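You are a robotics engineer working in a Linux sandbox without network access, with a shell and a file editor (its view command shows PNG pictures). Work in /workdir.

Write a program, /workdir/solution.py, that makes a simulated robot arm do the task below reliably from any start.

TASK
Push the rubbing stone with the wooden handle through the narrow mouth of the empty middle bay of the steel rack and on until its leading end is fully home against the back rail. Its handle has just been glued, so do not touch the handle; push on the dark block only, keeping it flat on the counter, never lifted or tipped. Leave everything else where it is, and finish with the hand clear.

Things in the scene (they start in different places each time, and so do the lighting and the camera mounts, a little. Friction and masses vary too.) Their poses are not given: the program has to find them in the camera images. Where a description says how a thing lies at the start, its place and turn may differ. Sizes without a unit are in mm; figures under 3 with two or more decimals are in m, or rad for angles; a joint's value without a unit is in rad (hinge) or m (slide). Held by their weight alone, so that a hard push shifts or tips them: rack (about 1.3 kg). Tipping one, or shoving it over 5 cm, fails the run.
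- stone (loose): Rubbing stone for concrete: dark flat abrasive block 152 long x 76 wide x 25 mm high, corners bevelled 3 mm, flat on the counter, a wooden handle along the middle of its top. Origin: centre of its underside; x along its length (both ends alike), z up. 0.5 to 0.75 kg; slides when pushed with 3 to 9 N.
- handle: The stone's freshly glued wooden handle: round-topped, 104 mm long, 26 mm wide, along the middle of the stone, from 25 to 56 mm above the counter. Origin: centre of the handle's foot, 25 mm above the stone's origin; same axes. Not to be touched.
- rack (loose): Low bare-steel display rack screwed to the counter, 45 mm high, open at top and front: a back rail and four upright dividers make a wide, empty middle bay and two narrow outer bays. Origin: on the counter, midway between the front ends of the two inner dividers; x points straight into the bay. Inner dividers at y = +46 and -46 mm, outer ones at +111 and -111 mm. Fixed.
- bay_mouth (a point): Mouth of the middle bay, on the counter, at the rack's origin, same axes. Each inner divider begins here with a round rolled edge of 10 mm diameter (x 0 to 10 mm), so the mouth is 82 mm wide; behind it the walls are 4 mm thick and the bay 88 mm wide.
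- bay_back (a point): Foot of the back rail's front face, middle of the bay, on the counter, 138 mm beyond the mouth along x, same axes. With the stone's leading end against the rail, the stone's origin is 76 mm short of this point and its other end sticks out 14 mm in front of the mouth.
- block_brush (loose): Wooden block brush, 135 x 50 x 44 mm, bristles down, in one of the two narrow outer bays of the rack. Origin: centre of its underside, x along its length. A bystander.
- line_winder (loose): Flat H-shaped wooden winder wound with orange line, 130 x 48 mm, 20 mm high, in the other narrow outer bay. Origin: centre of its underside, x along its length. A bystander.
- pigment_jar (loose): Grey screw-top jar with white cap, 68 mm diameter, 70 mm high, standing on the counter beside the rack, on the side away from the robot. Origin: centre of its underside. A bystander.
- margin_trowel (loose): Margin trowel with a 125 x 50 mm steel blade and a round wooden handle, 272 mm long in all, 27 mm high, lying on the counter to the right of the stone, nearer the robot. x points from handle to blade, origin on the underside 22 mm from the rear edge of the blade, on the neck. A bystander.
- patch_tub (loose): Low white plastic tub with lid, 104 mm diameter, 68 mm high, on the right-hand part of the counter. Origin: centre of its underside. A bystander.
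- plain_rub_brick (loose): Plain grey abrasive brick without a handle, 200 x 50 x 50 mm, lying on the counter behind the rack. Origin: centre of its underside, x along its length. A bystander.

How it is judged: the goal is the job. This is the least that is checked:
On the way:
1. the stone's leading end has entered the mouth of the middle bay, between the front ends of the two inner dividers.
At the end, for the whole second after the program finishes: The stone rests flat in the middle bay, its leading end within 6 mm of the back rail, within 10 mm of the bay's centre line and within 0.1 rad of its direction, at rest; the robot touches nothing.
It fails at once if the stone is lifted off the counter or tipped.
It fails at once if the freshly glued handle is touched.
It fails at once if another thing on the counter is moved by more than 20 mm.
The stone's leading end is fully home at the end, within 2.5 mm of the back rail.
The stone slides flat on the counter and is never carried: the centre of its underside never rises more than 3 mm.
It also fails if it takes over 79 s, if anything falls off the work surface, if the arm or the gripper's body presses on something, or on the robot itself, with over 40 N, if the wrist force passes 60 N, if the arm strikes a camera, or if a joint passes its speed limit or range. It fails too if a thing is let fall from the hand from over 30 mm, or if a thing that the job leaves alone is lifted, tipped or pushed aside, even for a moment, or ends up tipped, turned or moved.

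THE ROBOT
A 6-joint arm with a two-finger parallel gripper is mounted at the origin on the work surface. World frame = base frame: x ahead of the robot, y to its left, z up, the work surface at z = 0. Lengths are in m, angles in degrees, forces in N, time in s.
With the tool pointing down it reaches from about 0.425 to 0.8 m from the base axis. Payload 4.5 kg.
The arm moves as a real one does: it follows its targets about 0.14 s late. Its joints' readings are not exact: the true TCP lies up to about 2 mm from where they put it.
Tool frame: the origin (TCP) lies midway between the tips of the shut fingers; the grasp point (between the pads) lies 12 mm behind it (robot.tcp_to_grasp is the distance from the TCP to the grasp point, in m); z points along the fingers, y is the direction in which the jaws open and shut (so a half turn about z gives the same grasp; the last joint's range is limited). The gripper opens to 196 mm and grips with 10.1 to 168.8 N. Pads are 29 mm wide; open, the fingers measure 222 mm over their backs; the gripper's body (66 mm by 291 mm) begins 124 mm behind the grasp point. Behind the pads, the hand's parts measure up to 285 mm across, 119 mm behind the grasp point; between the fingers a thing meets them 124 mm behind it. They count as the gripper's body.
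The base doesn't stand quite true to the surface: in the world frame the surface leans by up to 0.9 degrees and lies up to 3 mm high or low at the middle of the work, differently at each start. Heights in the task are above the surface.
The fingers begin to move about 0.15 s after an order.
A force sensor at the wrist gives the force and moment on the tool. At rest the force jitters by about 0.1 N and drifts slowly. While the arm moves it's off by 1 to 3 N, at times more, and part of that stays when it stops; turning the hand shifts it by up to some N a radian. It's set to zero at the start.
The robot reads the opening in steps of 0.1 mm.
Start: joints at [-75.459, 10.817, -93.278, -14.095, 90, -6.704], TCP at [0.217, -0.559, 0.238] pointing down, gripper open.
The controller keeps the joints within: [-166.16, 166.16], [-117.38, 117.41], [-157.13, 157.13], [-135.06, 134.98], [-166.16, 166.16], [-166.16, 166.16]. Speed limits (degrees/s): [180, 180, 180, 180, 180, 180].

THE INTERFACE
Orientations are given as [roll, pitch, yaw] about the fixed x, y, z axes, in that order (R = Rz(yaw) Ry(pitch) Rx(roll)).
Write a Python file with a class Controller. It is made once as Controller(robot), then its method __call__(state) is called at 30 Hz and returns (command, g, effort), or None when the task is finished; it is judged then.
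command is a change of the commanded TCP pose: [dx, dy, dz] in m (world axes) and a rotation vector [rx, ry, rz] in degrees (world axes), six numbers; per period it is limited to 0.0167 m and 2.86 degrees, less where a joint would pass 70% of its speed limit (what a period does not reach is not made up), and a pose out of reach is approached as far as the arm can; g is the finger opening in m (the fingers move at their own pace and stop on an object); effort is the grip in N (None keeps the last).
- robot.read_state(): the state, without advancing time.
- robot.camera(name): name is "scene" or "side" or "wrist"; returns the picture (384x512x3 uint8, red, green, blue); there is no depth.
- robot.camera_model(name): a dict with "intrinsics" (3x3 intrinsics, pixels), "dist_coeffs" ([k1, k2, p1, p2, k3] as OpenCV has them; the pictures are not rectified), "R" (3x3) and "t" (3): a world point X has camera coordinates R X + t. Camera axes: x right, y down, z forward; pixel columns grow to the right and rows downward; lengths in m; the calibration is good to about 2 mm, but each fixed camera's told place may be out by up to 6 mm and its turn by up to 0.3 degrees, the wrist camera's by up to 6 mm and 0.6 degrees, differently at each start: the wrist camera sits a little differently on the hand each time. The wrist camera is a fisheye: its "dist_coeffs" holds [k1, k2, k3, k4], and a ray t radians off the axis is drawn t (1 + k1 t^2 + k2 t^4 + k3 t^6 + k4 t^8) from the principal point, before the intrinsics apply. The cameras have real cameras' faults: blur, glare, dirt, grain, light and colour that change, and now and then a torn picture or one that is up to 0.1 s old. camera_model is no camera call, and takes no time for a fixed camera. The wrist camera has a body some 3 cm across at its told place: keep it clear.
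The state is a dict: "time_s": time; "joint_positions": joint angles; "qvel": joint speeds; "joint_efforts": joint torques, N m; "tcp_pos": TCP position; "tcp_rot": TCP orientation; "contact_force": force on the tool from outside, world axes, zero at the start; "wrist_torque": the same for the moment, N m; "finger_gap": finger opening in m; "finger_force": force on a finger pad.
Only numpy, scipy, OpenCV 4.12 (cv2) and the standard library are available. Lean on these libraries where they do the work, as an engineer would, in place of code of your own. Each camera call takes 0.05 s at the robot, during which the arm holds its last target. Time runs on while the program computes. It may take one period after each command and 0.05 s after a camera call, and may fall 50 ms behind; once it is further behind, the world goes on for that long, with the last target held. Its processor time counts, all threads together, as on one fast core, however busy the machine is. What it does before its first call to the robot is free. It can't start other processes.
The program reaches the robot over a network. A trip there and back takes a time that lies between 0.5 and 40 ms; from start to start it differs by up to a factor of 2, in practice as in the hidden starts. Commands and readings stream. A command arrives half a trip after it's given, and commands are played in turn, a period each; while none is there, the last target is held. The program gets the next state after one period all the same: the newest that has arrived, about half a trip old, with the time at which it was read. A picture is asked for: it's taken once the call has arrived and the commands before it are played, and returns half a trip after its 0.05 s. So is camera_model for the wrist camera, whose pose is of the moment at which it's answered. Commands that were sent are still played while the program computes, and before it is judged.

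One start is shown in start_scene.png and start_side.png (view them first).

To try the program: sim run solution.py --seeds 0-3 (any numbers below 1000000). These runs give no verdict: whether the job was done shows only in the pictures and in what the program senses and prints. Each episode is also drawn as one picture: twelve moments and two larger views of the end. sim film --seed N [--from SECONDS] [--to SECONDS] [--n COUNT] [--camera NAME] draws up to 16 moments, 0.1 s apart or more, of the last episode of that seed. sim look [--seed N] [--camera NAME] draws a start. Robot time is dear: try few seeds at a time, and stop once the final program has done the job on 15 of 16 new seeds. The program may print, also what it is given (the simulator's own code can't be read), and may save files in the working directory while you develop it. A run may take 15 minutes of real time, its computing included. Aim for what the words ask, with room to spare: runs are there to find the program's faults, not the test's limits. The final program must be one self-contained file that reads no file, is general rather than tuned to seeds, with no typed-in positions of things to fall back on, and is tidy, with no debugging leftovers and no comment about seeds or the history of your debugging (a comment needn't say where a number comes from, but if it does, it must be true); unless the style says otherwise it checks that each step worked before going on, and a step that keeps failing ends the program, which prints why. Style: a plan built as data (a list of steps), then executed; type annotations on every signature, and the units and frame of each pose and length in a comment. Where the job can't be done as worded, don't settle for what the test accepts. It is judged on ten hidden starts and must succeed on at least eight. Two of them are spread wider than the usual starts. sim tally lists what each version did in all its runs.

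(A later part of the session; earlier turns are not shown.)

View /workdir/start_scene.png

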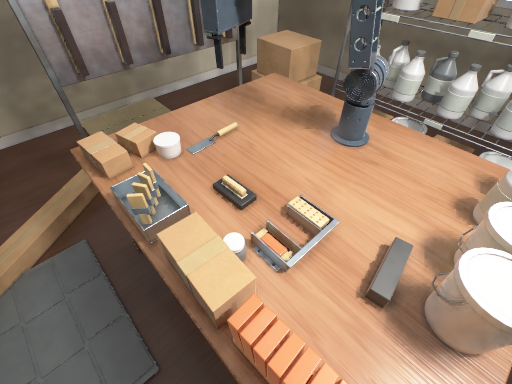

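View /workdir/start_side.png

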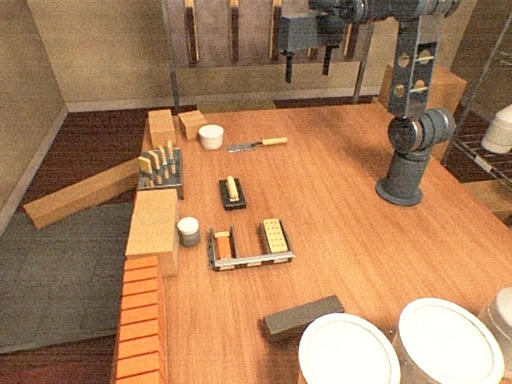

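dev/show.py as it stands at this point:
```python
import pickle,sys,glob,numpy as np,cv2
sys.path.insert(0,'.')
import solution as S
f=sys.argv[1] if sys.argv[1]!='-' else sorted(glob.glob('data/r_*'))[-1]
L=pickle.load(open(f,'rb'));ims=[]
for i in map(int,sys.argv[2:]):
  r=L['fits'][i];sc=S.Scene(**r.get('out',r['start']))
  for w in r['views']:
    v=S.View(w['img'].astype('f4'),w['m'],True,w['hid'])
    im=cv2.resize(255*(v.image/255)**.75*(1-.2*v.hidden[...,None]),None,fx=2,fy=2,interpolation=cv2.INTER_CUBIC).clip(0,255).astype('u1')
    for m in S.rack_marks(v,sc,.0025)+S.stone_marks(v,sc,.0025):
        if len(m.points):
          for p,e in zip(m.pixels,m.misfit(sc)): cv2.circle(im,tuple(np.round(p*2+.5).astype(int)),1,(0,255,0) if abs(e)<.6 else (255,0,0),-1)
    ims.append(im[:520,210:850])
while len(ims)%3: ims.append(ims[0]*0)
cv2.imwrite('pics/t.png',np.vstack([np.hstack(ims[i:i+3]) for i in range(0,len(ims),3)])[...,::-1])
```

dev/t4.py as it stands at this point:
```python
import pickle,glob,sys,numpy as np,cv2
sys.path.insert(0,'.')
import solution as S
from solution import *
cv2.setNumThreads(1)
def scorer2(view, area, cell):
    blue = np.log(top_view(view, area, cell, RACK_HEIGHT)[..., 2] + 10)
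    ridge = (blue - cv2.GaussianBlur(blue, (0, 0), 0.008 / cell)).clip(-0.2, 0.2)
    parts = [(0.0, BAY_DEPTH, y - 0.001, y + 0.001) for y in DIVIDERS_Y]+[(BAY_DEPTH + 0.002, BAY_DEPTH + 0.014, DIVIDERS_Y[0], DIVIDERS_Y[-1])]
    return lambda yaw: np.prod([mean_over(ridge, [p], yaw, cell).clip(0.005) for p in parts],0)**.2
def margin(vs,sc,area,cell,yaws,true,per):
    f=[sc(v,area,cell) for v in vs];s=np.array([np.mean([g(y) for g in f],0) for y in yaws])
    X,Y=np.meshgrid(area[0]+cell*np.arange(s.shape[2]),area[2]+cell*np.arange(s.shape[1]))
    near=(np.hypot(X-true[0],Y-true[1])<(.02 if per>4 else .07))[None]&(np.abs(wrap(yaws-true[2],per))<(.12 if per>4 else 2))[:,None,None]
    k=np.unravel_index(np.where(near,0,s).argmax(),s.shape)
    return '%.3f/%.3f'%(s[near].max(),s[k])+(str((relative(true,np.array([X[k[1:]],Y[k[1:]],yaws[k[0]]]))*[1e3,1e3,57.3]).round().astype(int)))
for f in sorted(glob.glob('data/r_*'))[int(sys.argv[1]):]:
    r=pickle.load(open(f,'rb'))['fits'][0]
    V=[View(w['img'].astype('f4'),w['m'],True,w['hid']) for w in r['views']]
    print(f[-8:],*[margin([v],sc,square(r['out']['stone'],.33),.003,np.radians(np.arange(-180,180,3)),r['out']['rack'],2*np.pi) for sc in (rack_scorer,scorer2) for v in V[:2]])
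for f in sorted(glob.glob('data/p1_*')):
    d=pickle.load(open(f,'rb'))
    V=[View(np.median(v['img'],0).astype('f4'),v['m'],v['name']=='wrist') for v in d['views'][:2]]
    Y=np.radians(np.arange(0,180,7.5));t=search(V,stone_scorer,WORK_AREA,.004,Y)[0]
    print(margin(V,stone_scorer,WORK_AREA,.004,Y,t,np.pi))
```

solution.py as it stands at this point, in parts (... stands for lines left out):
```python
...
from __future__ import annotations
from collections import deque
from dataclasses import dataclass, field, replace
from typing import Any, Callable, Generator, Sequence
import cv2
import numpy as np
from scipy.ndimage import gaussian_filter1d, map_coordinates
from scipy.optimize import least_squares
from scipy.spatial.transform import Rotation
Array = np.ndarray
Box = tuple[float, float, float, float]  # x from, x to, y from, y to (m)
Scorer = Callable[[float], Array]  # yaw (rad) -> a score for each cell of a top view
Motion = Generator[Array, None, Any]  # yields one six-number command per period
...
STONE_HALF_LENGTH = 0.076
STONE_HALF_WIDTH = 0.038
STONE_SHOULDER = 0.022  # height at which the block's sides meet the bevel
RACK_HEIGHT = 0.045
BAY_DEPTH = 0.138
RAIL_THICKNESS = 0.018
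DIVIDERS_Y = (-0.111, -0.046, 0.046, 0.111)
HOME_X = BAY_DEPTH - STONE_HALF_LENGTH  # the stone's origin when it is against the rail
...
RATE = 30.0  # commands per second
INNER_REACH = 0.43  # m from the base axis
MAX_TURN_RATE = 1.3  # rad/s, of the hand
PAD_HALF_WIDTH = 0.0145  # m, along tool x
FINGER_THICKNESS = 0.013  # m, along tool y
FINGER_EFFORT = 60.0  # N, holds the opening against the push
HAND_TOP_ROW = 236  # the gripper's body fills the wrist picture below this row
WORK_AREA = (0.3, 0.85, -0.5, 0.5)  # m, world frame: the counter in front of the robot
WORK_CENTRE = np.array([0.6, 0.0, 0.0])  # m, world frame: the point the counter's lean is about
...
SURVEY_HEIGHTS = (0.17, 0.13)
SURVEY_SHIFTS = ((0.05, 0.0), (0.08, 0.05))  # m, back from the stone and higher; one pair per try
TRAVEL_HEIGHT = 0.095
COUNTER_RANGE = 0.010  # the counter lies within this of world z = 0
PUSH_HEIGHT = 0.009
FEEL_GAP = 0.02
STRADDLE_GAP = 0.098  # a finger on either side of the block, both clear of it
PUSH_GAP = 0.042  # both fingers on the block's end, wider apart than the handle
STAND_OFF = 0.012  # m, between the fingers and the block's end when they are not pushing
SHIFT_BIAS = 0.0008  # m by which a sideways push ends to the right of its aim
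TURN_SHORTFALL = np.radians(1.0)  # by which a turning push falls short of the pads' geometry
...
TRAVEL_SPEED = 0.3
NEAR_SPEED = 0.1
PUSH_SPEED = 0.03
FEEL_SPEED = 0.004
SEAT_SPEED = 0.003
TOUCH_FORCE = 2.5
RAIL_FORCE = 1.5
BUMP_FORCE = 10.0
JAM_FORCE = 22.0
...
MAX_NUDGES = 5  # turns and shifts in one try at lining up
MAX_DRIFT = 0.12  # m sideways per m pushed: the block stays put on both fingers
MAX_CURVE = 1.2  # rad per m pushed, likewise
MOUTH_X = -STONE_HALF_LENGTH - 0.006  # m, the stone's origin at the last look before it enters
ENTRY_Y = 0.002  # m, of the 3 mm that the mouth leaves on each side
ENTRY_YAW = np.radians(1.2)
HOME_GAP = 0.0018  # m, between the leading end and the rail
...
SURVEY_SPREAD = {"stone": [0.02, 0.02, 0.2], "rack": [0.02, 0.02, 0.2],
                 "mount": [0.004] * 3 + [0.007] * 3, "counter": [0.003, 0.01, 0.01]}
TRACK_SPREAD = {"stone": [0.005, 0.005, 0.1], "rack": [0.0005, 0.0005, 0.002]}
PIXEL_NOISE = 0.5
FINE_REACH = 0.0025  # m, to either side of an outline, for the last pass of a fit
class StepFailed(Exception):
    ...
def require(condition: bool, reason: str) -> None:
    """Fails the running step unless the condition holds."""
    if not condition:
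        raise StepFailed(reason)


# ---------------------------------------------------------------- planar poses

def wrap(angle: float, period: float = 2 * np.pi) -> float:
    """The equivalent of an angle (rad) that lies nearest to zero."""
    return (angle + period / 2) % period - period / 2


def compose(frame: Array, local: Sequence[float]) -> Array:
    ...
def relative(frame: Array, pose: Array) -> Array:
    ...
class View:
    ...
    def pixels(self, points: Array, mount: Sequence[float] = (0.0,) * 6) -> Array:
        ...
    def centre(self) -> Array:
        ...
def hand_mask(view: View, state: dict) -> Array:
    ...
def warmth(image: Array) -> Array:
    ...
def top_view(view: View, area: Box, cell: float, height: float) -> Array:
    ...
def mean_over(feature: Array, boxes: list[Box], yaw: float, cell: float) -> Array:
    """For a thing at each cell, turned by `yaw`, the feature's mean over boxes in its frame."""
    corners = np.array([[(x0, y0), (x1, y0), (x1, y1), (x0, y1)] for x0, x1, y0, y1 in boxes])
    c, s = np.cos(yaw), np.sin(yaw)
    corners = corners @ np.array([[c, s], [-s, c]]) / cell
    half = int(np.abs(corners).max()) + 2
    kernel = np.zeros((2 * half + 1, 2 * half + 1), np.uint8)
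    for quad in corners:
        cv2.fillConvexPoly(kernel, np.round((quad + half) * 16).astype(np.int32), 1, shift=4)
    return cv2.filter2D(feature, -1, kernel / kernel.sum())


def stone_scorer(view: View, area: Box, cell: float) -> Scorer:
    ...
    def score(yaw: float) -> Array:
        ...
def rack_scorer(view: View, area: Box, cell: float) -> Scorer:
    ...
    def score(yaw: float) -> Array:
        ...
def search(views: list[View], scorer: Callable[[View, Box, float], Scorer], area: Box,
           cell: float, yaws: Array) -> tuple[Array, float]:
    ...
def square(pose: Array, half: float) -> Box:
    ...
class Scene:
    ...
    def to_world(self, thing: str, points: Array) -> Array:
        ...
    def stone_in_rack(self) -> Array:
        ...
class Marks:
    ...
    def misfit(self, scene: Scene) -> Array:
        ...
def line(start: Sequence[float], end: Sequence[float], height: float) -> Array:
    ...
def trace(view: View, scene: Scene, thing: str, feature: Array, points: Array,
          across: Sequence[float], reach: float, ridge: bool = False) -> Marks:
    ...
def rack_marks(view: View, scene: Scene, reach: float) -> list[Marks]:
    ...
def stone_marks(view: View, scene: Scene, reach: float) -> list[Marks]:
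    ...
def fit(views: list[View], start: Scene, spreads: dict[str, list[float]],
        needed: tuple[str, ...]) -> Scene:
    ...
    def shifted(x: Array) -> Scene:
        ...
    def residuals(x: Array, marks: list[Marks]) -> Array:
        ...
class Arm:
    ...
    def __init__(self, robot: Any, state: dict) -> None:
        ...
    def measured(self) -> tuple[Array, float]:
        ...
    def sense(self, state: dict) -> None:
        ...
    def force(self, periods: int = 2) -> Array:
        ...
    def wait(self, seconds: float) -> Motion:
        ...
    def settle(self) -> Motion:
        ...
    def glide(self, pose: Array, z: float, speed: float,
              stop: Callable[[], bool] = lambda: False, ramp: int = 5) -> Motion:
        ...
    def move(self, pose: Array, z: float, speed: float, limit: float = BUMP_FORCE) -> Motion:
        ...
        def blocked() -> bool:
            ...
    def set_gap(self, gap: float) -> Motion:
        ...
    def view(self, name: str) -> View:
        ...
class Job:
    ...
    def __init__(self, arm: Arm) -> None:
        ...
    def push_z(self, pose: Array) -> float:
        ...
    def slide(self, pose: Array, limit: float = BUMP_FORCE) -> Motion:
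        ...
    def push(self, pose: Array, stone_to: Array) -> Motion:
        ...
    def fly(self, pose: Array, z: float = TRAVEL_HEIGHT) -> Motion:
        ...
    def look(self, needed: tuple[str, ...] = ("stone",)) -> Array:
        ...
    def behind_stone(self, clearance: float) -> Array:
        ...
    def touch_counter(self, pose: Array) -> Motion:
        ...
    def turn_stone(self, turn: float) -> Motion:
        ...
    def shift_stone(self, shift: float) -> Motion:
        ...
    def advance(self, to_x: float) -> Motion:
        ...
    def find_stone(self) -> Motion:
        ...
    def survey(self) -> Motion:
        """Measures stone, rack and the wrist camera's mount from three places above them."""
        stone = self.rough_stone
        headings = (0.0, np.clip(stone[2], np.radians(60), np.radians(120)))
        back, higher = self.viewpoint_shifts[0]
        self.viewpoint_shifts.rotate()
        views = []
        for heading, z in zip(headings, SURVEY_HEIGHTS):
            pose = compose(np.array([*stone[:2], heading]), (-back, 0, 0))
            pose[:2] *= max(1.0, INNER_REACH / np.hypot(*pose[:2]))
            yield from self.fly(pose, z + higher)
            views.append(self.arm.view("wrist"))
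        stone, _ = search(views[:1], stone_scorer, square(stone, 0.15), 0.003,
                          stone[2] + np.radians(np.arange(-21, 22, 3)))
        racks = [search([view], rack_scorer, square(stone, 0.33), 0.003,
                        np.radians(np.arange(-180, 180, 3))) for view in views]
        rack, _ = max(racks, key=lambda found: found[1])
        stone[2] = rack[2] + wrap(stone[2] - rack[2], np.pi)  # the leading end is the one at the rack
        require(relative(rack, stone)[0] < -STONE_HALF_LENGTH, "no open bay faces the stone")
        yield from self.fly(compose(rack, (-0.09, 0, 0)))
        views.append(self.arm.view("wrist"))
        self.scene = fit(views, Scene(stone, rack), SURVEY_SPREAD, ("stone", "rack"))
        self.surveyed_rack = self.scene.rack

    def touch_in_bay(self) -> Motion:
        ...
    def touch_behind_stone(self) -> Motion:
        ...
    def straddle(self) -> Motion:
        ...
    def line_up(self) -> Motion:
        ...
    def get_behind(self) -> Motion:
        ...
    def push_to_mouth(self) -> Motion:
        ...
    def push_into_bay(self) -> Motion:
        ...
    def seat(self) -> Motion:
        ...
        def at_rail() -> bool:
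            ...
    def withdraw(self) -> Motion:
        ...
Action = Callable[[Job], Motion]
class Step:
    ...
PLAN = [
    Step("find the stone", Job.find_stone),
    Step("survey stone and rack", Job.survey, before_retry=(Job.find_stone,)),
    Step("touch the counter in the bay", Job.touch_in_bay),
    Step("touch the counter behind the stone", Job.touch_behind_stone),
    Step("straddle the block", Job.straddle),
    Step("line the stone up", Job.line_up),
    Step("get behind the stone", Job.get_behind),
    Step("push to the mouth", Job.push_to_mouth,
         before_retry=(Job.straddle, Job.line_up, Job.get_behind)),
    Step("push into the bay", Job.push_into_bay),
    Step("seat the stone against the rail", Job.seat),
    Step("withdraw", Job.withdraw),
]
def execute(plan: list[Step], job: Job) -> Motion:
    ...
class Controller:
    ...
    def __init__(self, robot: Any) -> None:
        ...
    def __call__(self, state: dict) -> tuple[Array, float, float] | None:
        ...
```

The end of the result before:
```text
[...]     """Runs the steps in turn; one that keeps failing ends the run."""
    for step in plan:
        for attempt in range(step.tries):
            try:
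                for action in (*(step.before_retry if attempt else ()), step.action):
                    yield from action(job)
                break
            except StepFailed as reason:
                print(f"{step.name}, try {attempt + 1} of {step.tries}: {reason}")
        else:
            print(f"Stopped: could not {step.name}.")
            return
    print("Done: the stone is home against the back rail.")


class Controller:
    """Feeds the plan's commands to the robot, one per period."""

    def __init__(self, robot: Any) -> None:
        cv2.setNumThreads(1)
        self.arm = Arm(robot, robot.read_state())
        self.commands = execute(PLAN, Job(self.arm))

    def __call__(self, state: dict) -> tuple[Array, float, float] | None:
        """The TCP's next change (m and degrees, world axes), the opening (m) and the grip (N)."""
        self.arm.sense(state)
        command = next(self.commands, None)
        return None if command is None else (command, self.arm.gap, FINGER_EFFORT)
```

```bash
cd /workdir; sim run solution.py --seeds 100-103
```

```text
seed 100: ran (51.35 s, 2.6 s of it while the program computed)
  peaks (forces smoothed over 0.04 s; joint_speed as a share of its limit): {'wrist_N': 20.6, 'joint_speed': 0.53}
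  printed:
    Seated (rail felt): gap 0.2 mm, 0.6 mm and 0.1 degrees off the centre line; the rack is 0.1 mm from where it was surveyed.
    Done: the stone is home against the back rail.
seed 101: ran (48.82 s, 3.12 s of it while the program computed)
  peaks (forces smoothed over 0.04 s; joint_speed as a share of its limit): {'wrist_N': 11.7, 'joint_speed': 0.43}
  printed:
    Seated (rail felt): gap -0.0 mm, 0.1 mm and 0.1 degrees off the centre line; the rack is 0.1 mm from where it was surveyed.
    Done: the stone is home against the back rail.
seed 102: ran (52.38 s, 3.18 s of it while the program computed)
  peaks (forces smoothed over 0.04 s; joint_speed as a share of its limit): {'wrist_N': 20.48, 'joint_speed': 0.42}
  printed:
    Seated (rail felt): gap -0.3 mm, 0.1 mm and 0.1 degrees off the centre line; the rack is 0.1 mm from where it was surveyed.
    Done: the stone is home against the back rail.
seed 103: ran (52.92 s, 3.29 s of it while the program computed)
  peaks (forces smoothed over 0.04 s; joint_speed as a share of its limit): {'wrist_N': 15.03, 'joint_speed': 0.42}
  printed:
    Seated (rail felt): gap 0.3 mm, 0.1 mm and 0.4 degrees off the centre line; the rack is 0.3 mm from where it was surveyed.
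    Done: the stone is home against the back rail.
seed 100 drawn, picture: /workdir/pics/film_21_100.png
seed 101 drawn, picture: /workdir/pics/film_21_101.png
seed 102 drawn, picture: /workdir/pics/film_21_102.png
seed 103 drawn, picture: /workdir/pics/film_21_103.png
4 run
```

```bash
cd /workdir; sim run solution.py --seeds 104-109; sim film --seed 103 --from 25 --to 48 --n 16 --camera wrist
```

```text
seed 104: ran (54.15 s, 3.14 s of it while the program computed)
  peaks (forces smoothed over 0.04 s; joint_speed as a share of its limit): {'wrist_N': 15.64, 'joint_speed': 0.42}
  printed:
    Seated (rail felt): gap -0.2 mm, 0.1 mm and -0.1 degrees off the centre line; the rack is 1.2 mm from where it was surveyed.
    Done: the stone is home against the back rail.
seed 105: ran (48.4 s, 3.25 s of it while the program computed)
  peaks (forces smoothed over 0.04 s; joint_speed as a share of its limit): {'wrist_N': 11.17, 'joint_speed': 0.43}
  printed:
    Seated (rail felt): gap 0.1 mm, -0.2 mm and -0.2 degrees off the centre line; the rack is 0.5 mm from where it was surveyed.
    Done: the stone is home against the back rail.
seed 106: ran (51.27 s, 3.24 s of it while the program computed)
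  peaks (forces smoothed over 0.04 s; joint_speed as a share of its limit): {'wrist_N': 10.91, 'joint_speed': 0.42}
  printed:
    Seated (rail felt): gap 0.2 mm, -0.9 mm and -0.6 degrees off the centre line; the rack is 0.2 mm from where it was surveyed.
    Done: the stone is home against the back rail.
seed 107: ran (54.22 s, 3.28 s of it while the program computed)
  peaks (forces smoothed over 0.04 s; joint_speed as a share of its limit): {'wrist_N': 10.35, 'joint_speed': 0.41}
  printed:
    Seated (rail felt): gap -0.2 mm, -0.5 mm and -0.4 degrees off the centre line; the rack is 0.1 mm from where it was surveyed.
    Done: the stone is home against the back rail.
seed 108: ran (64.37 s, 5.93 s of it while the program computed)
  peaks (forces smoothed over 0.04 s; joint_speed as a share of its limit): {'wrist_N': 12.6, 'joint_speed': 0.42}
  printed:
    survey stone and rack, try 1 of 2: the rack's outline is not clear in the wrist picture
    Seated (rail felt): gap 0.1 mm, 0.2 mm and -0.3 degrees off the centre line; the rack is 0.2 mm from where it was surveyed.
    Done: the stone is home against the back rail.
seed 109: ran (46.54 s, 3.12 s of it while the program computed)
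  peaks (forces smoothed over 0.04 s; joint_speed as a share of its limit): {'wrist_N': 11.86, 'joint_speed': 0.42}
  printed:
    Seated (rail felt): gap -0.1 mm, -0.3 mm and -0.1 degrees off the centre line; the rack is 0.5 mm from where it was surveyed.
    Done: the stone is home against the back rail.
seed 104 drawn, picture: /workdir/pics/film_27_104.png
seed 105 drawn, picture: /workdir/pics/film_27_105.png
seed 106 drawn, picture: /workdir/pics/film_27_106.png
seed 107 drawn, picture: /workdir/pics/film_27_107.png
seed 108 drawn, picture: /workdir/pics/film_27_108.png
seed 109 drawn, picture: /workdir/pics/film_27_109.png
6 run
picture: /workdir/pics/part_0_103.png
```

View /workdir/pics/part_0_103.png

View /workdir/pics/film_27_108.png

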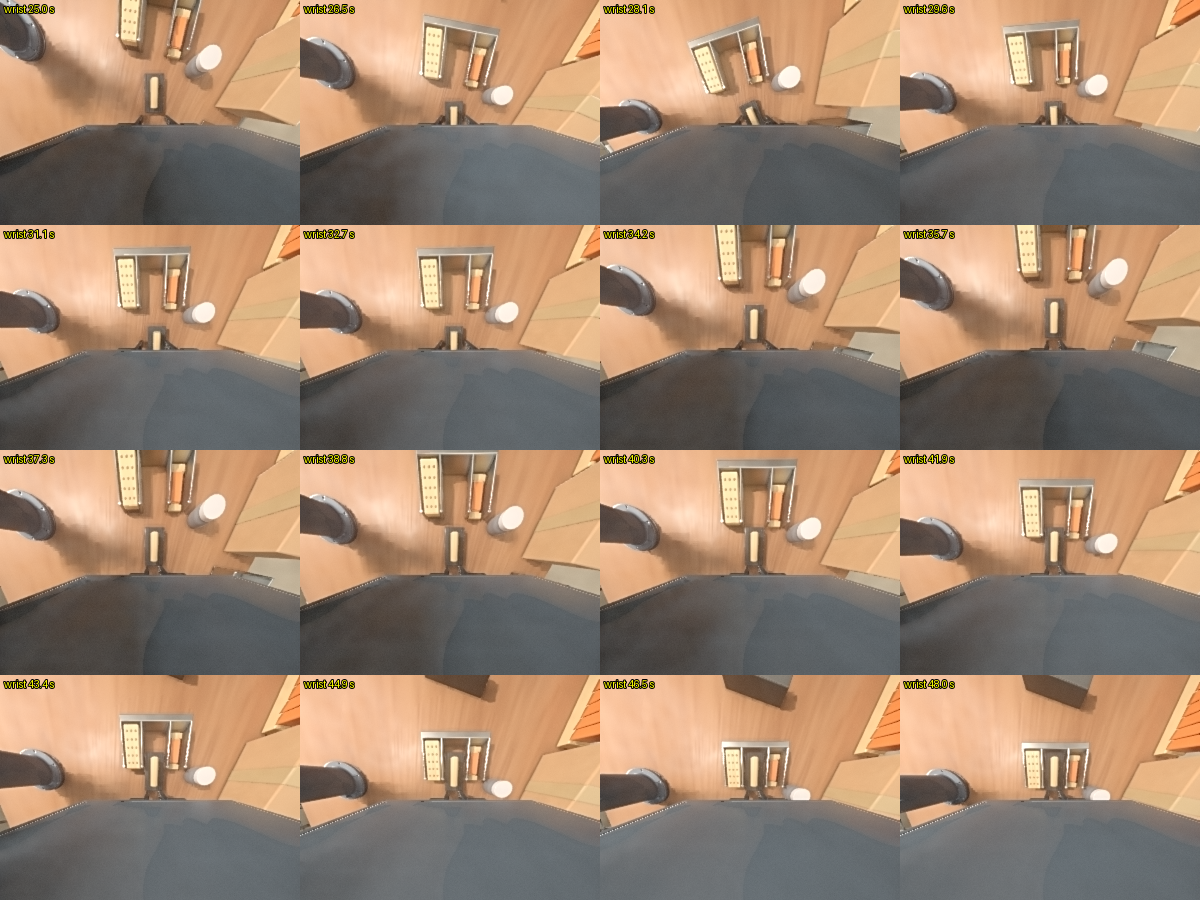

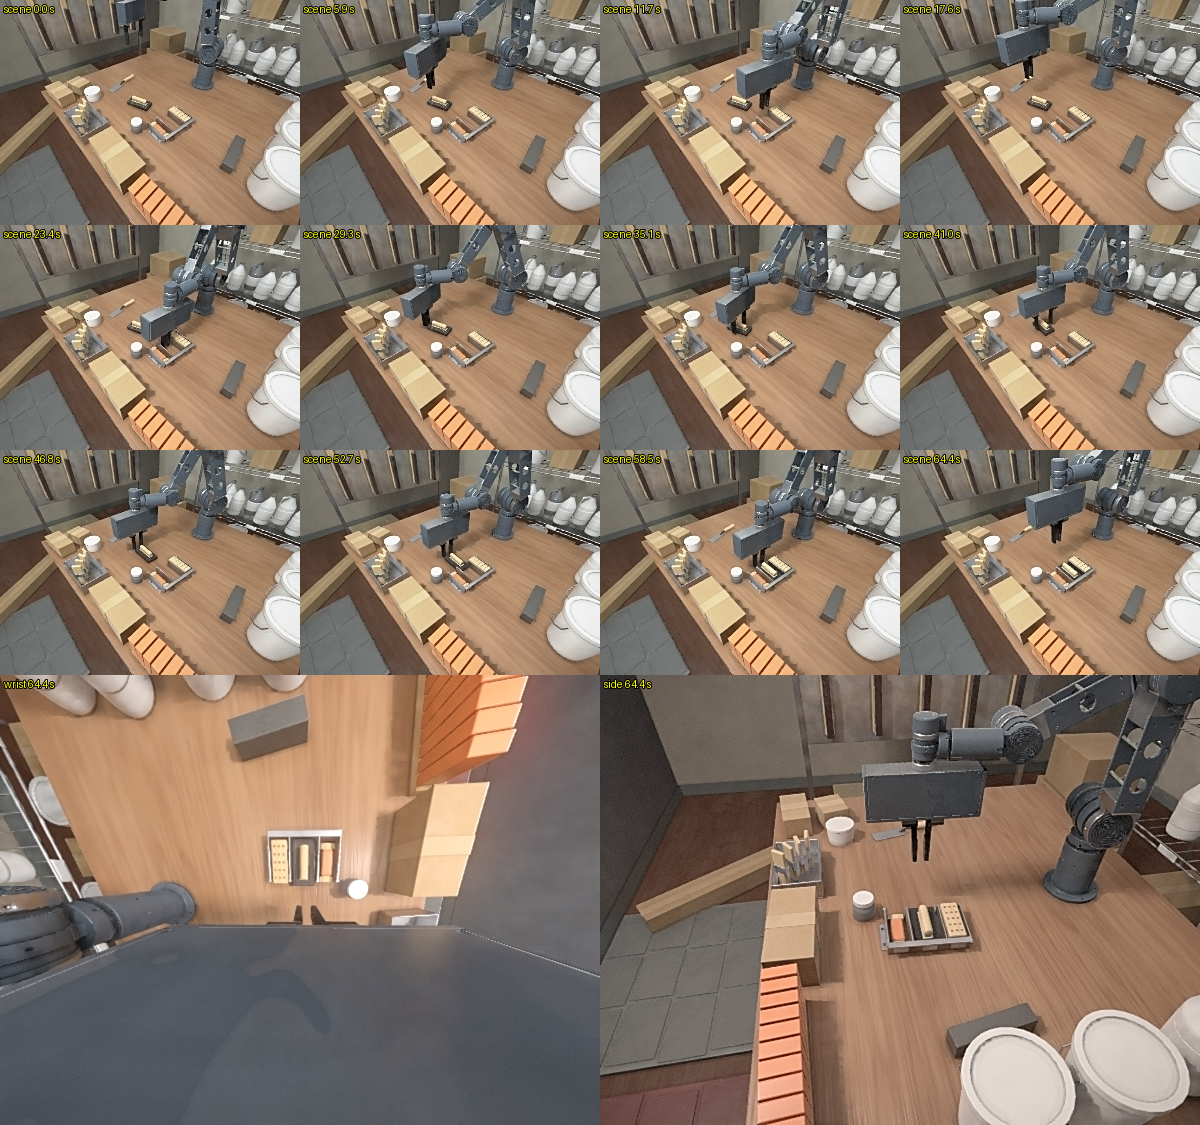

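```bash
cd /workdir; (cat solution.py; echo; echo "del PLAN[2:]"; cat dev/tail.py) > dev/dbgS.py; sim run dev/dbgS.py --seeds 108; python3 dev/show.py - 0 1; python3 - <<'E'
import pickle,glob,numpy as np
for r in pickle.load(open(sorted(glob.glob('data/r_*'))[-1],'rb'))['fits']: print(r['start'],r.get('out'))
E
```

View /workdir/pics/t.png

```text
seed 108: ran (10.93 s, 2.38 s of it while the program computed)
  peaks (forces smoothed over 0.04 s; joint_speed as a share of its limit): {'wrist_N': 2.84, 'joint_speed': 0.42}
  printed:
    0.0 find the stone
    0.1 survey stone and rack
       8.9 fit exp [-181.96  -24.56   22.5 ] got [-188.28  -29.09   22.63] rack [514.78  49.89  86.1 ] hand-in-stone [ 95.1   -9.33 -21.73] [-2.47 -0.49  1.41] [-0.5   0.37 -0.12] [-0.86  0.74 -0.58]
    Done: the stone is home against the back rail.
    /workdir/data/r_9215123044.pkl []
seed 108 drawn, picture: /workdir/pics/film_28_108.png
1 run
{'stone': array([ 0.529     , -0.14      ,  1.91113553]), 'rack': array([0.514     , 0.043     , 1.51843645]), 'mount': array([0., 0., 0., 0., 0., 0.]), 'counter': array([0., 0., 0.])} {'stone': array([ 0.53098847, -0.13993251,  1.8976346 ]), 'rack': array([0.51477728, 0.04989158, 1.50269319]), 'mount': array([-0.00246703, -0.00049097,  0.00140705, -0.00873236,  0.00641719,
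       -0.00211302]), 'counter': array([-0.00085745,  0.01290716, -0.01007774])}
Traceback (most recent call last):
  File "/workdir/dev/show.py", line 7, in <module>
    r=L['fits'][i];sc=S.Scene(**r.get('out',r['start']))
      ~~~~~~~~~^^^
IndexError: list index out of range
```

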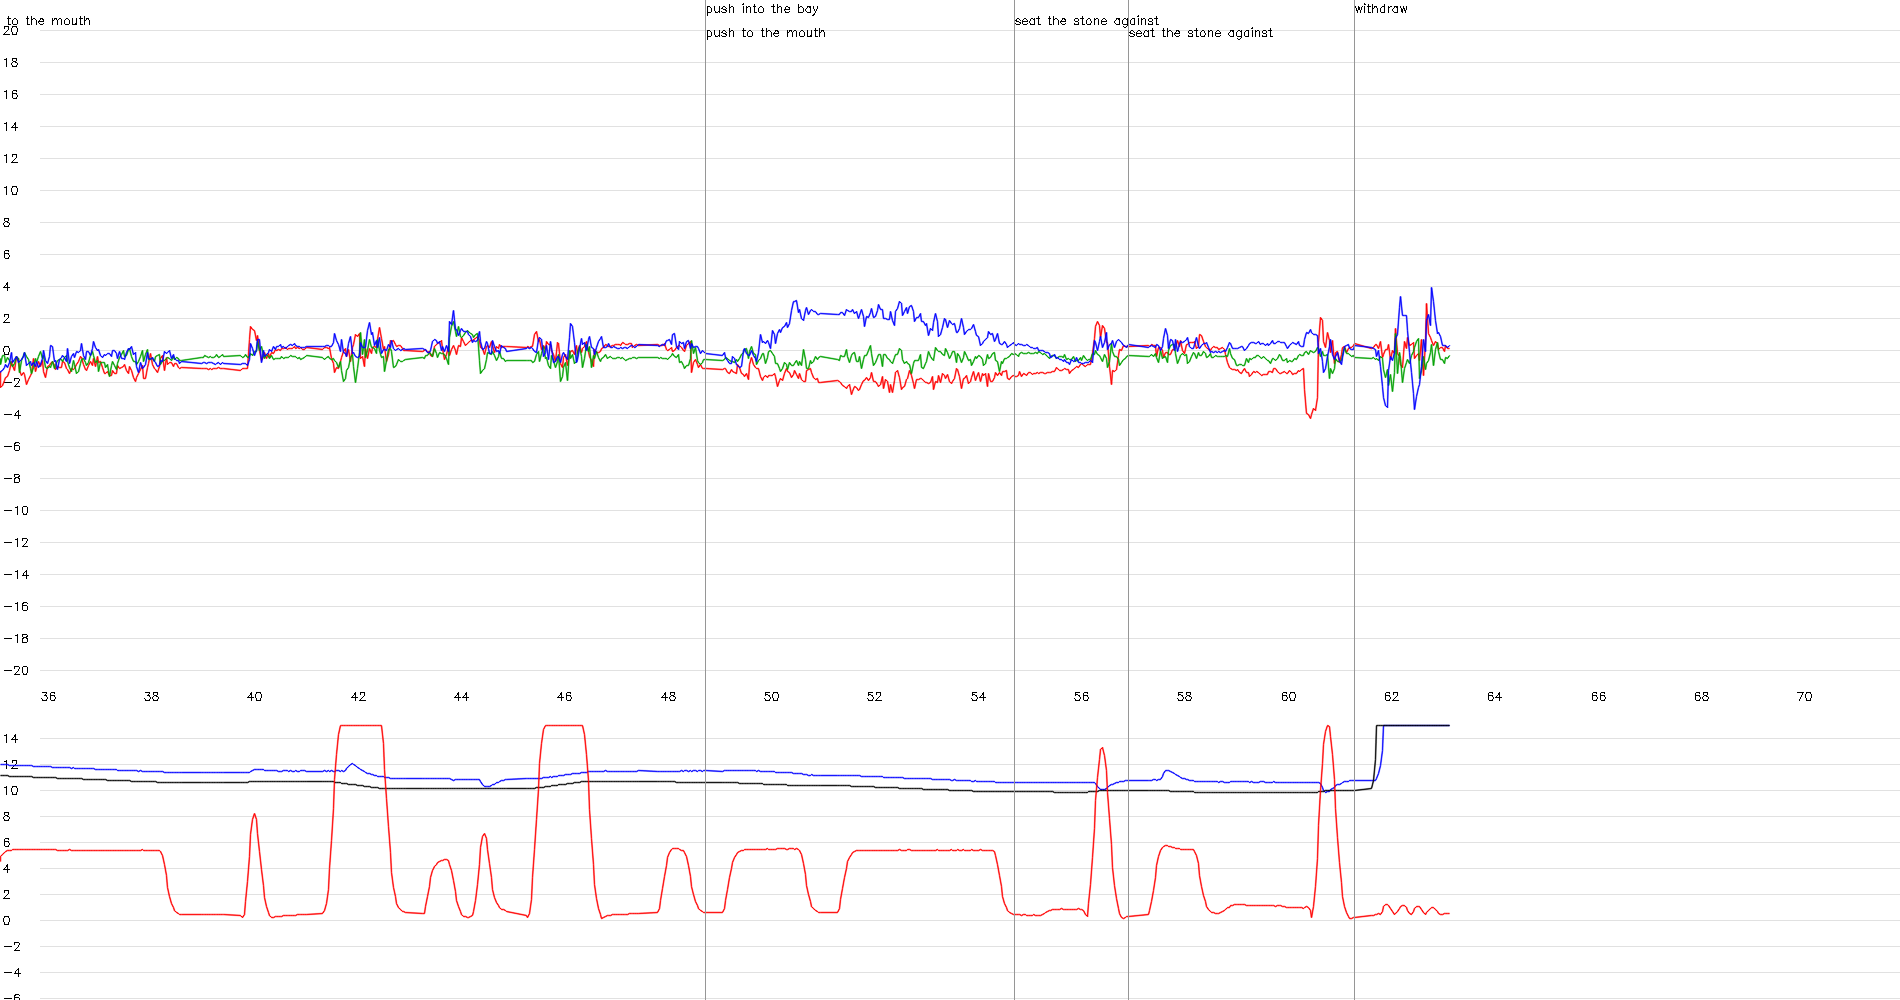

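```bash
cd /workdir; python3 dev/t4.py -4 | head -4; cat > dev/t5.py <<'E'
import pickle,glob,sys,numpy as np,cv2
sys.path.insert(0,'.')
from solution import *
np.set_printoptions(precision=1,suppress=True)
K=np.array([1e3,1e3,57.3]);rng=np.random.default_rng(0)
for f in sorted(glob.glob('data/r_*'))[1:]:
    r=pickle.load(open(f,'rb'))['fits'][0]
    V=[View(w['img'].astype('f4'),w['m'],True,w['hid']) for w in r['views']];o=r['out']
    out=[]
    for k in range(4):
      st=o['stone']+np.r_[rng.uniform(-.003,.003,2),0]
      R=[search([v],rack_scorer,square(st,.33),.003,np.radians(np.arange(60,120,3))) for v in V[:2]]
      out+= [(relative(o['rack'],p)*K,round(s,3)) for p,s in R]
    print(f[-8:],*['%s %.3f'%x for x in out])
E
python3 dev/t5.py; python3 dev/show.py - 0
```

View /workdir/pics/t.png

```text
4822.pkl 0.096/0.075[ 135    8 -180] 0.105/0.093[ 137    2 -180] 0.087/0.073[ 133    7 -180] 0.104/0.100[ 137    2 -180]
2136.pkl 0.110/0.091[147  -1  17] 0.120/0.099[146   2  17] 0.119/0.104[147  -1  17] 0.133/0.120[146   2  17]
4642.pkl 0.110/0.091[147  -1  17] 0.120/0.099[146   2  17] 0.119/0.104[147  -1  17] 0.133/0.120[146   2  17]
3044.pkl 0.112/0.104[131   5   7] 0.133/0.087[ 110    0 -179] 0.126/0.124[131   5   7] 0.141/0.101[108  -3   7]
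9888.pkl [-5.   5.7 -1.2] 0.137 [-4.4  2.7 -1.2] 0.146 [-6.6  5.9 -1.2] 0.131 [-6.   3.  -1.2] 0.144 [-3.4  1.8  1.8] 0.139 [-3.4  1.8 -1.2] 0.140 [-5.3  5.8 -1.2] 0.138 [-4.7  2.8 -1.2] 0.148
9928.pkl [5.6 4.7 0.1] 0.165 [-3.6  7.2  0.1] 0.169 [2.9 5.9 0.1] 0.151 [-3.2  8.5  0.1] 0.134 [3.1 5.6 0.1] 0.160 [-3.   8.3  0.1] 0.144 [4.1 3.5 0.1] 0.141 [-2.1  6.1  0.1] 0.148
1574.pkl [2.1 0.8 1.4] 0.136 [-4.3 -1.4  1.4] 0.142 [1.4 1.2 1.4] 0.129 [-4.9 -0.9  1.4] 0.150 [-0.5  0.1  1.4] 0.141 [-0.5  0.1  1.4] 0.159 [-0.5 -0.8  1.4] 0.140 [-3.5 -0.4  1.4] 0.164
3308.pkl [2.  3.7 1.2] 0.124 [2.4 0.8 1.2] 0.097 [5.9 1.9 1.2] 0.109 [2.9 1.5 1.2] 0.107 [3.7 3.5 1.2] 0.130 [0.7 3.1 1.2] 0.104 [2.1 3.3 1.2] 0.129 [-0.8  2.9  1.2] 0.102
4438.pkl [-1.9 -2.2  0.7] 0.118 [ 1.  -1.7  0.7] 0.101 [-4.5 -1.9  0.7] 0.124 [ 1.5 -0.9  0.7] 0.100 [-4.  -1.6  0.7] 0.138 [-1.1 -1.1  0.7] 0.100 [-4.3 -1.3  0.7] 0.128 [-1.3 -0.8  0.7] 0.091
4822.pkl [-12.6   5.4   0.5] 0.093 [-14.8   1.8   0.5] 0.107 [-12.4   5.3   0.5] 0.092 [-14.7   1.7   0.5] 0.109 [-12.4   6.6   0.5] 0.096 [-14.    0.1   0.5] 0.113 [-10.6   4.9   0.5] 0.090 [-12.9   1.3   0.5] 0.115
2136.pkl [ 2.9  1.6 -0.6] 0.124 [-0.5  4.2 -0.6] 0.120 [ 2.5  0.3 -0.6] 0.109 [ 2.1  3.3 -0.6] 0.124 [ 4.5  0.1 -0.6] 0.104 [ 1.1  2.6 -0.6] 0.119 [ 5.   0.4 -0.6] 0.107 [ 1.6  2.9 -0.6] 0.122
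4642.pkl [-0.4  1.9 -0.6] 0.111 [ 2.6  2.4 -0.6] 0.134 [ 4.3  0.9 -0.6] 0.111 [ 0.9  3.5 -0.6] 0.119 [ 5.4  0.  -0.6] 0.099 [ 2.   2.6 -0.6] 0.122 [ 1.4  1.4 -0.6] 0.118 [ 1.   4.3 -0.6] 0.115
3044.pkl [-3.   2.8  0.9] 0.122 [-5.8 -0.4  0.9] 0.133 [-4.4  3.3  0.9] 0.130 [-7.2  0.1  0.9] 0.129 [-6.4  2.2  0.9] 0.112 [-6.1 -0.8  0.9] 0.120 [-4.5  3.7  0.9] 0.121 [-7.1 -2.5  0.9] 0.121
```

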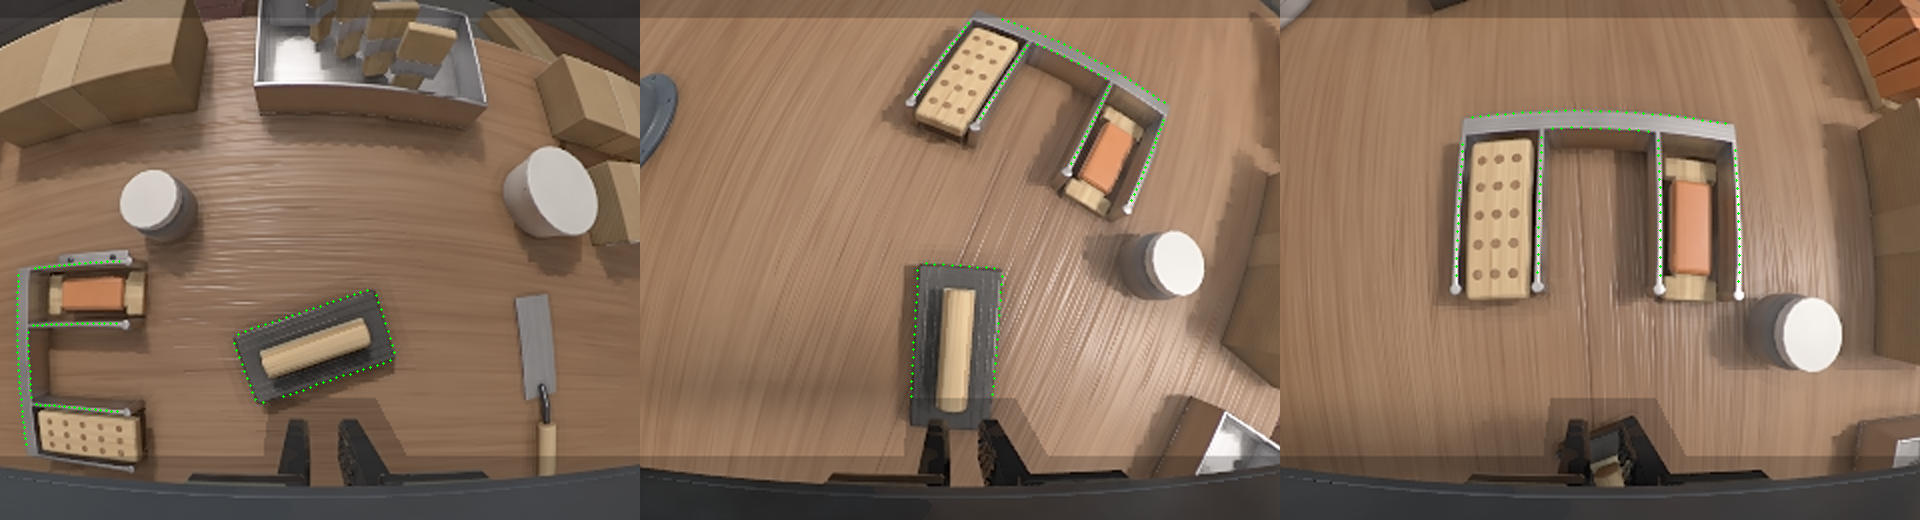

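```bash
cd /workdir; python3 - <<'E'
s=open('solution.py').read()
def rep(a,b):
    global s
    assert s.count(a)==1,(s.count(a),a)
    s=s.replace(a,b)
rep("kernel / kernel.sum())","kernel / kernel.sum(), borderType=cv2.BORDER_REPLICATE)")
rep('''        racks = [search([view], rack_scorer, square(stone, 0.33), 0.003,
                        np.radians(np.arange(-180, 180, 3))) for view in views]
''','''        off_axis = np.radians(np.arange(-54, 55, 3))
        yaws = wrap(stone[2] + np.concatenate([off_axis, off_axis + np.pi]))  # off either end
        racks = [search([view], rack_scorer, square(stone, 0.45), 0.003, yaws) for view in views]
''')
rep('''def wrap(angle: float, period: float = 2 * np.pi) -> float:''','''def wrap(angle: float | Array, period: float = 2 * np.pi) -> float | Array:''')
open('solution.py','w').write(s)
s=open('dev/t4.py').read()
s=s.replace("square(r['out']['stone'],.33),.003,np.radians(np.arange(-180,180,3))","square(r['out']['stone'],.45),.003,wrap(r['out']['stone'][2]+np.radians(np.r_[np.arange(-54,55,3),180+np.arange(-54,55,3)]))").replace("(rack_scorer,scorer2)","(rack_scorer,)")
open('dev/t4.py','w').write(s)
E
time python3 dev/t4.py 0; sed -i 's/square(st,.33)/square(st,.45)/' dev/t5.py; python3 dev/t5.py | cut -c1-110
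```

```text
3160.pkl 0.133/0.176[-714 -359 -131] 0.159/0.145[ 172 -505  -11]
9888.pkl 0.130/0.083[ -3 -63   2] 0.139/0.087[-207 -448  -79]
9928.pkl 0.165/0.099[ 150   10 -177] 0.166/0.102[144   6 180]
1574.pkl 0.132/0.166[ 239 -510  -61] 0.154/0.095[ -4 -63  -1]
3308.pkl 0.142/0.093[  5 -62   0] 0.112/0.083[ 4 68  0]
4438.pkl 0.151/0.118[  95 -417  -38] 0.132/0.117[ 325 -378  -26]
4822.pkl 0.113/0.076[136   5 180] 0.125/0.093[134   1 180]
2136.pkl 0.145/0.096[147  -1 179] 0.144/0.131[-418 -506  -76]
4642.pkl 0.145/0.096[147  -1 179] 0.144/0.131[-418 -506  -76]
3044.pkl 0.162/0.106[143   3 179] 0.147/0.091[141  -1 179]
0.378/0.226[ 180 -164  -23]
0.403/0.190[247  13  15]
0.358/0.188[278   0   8]
0.391/0.187[265 -71   0]
0.319/0.159[-302 -190   23]
0.383/0.204[277  40  15]
0.419/0.212[ 120 -154    0]
9888.pkl [-5.   5.7 -1.2] 0.139 [-4.4  2.7 -1.2] 0.148 [-6.6  5.9 -1.2] 0.134 [-6.   3.  -1.2] 0.147 [-3.4  1.
9928.pkl [5.6 4.7 0.1] 0.166 [-3.6  7.2  0.1] 0.169 [2.9 5.9 0.1] 0.154 [-3.2  8.5  0.1] 0.134 [3.1 5.6 0.1] 0
1574.pkl [2.1 0.8 1.4] 0.136 [-4.3 -1.4  1.4] 0.142 [ 238.6 -511.7  -37.6] 0.137 [-4.9 -0.9  1.4] 0.150 [ 240.
3308.pkl [2.  3.7 1.2] 0.140 [5.4 1.1 1.2] 0.117 [5.9 1.9 1.2] 0.135 [2.9 1.5 1.2] 0.131 [3.7 3.5 1.2] 0.152 [
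4438.pkl [-1.9 -2.2  0.7] 0.158 [ 4.  -1.1  0.7] 0.166 [-4.5 -1.9  0.7] 0.167 [ 1.5 -0.9  0.7] 0.156 [-4.  -1.
4822.pkl [-12.6   5.4   0.5] 0.103 [-14.8   1.8   0.5] 0.117 [-12.4   5.3   0.5] 0.102 [-14.7   1.7   0.5] 0.1
2136.pkl [ 2.9  1.6 -0.6] 0.151 [ 5.9  2.1 -0.6] 0.151 [ 5.5  0.8 -0.6] 0.159 [ 2.1  3.3 -0.6] 0.165 [ 7.5  0.
4642.pkl [ 6.  -0.1 -0.6] 0.140 [ 5.5  2.8 -0.6] 0.165 [ 4.3  0.9 -0.6] 0.159 [ 0.9  3.5 -0.6] 0.160 [ 8.3  0.
3044.pkl [-3.   2.8  0.9] 0.166 [-5.8 -0.4  0.9] 0.154 [-1.4  3.5  0.9] 0.156 [-7.2  0.1  0.9] 0.138 [-3.4  2.

real	0m28.442s
user	0m32.072s
sys	0m0.618s
```

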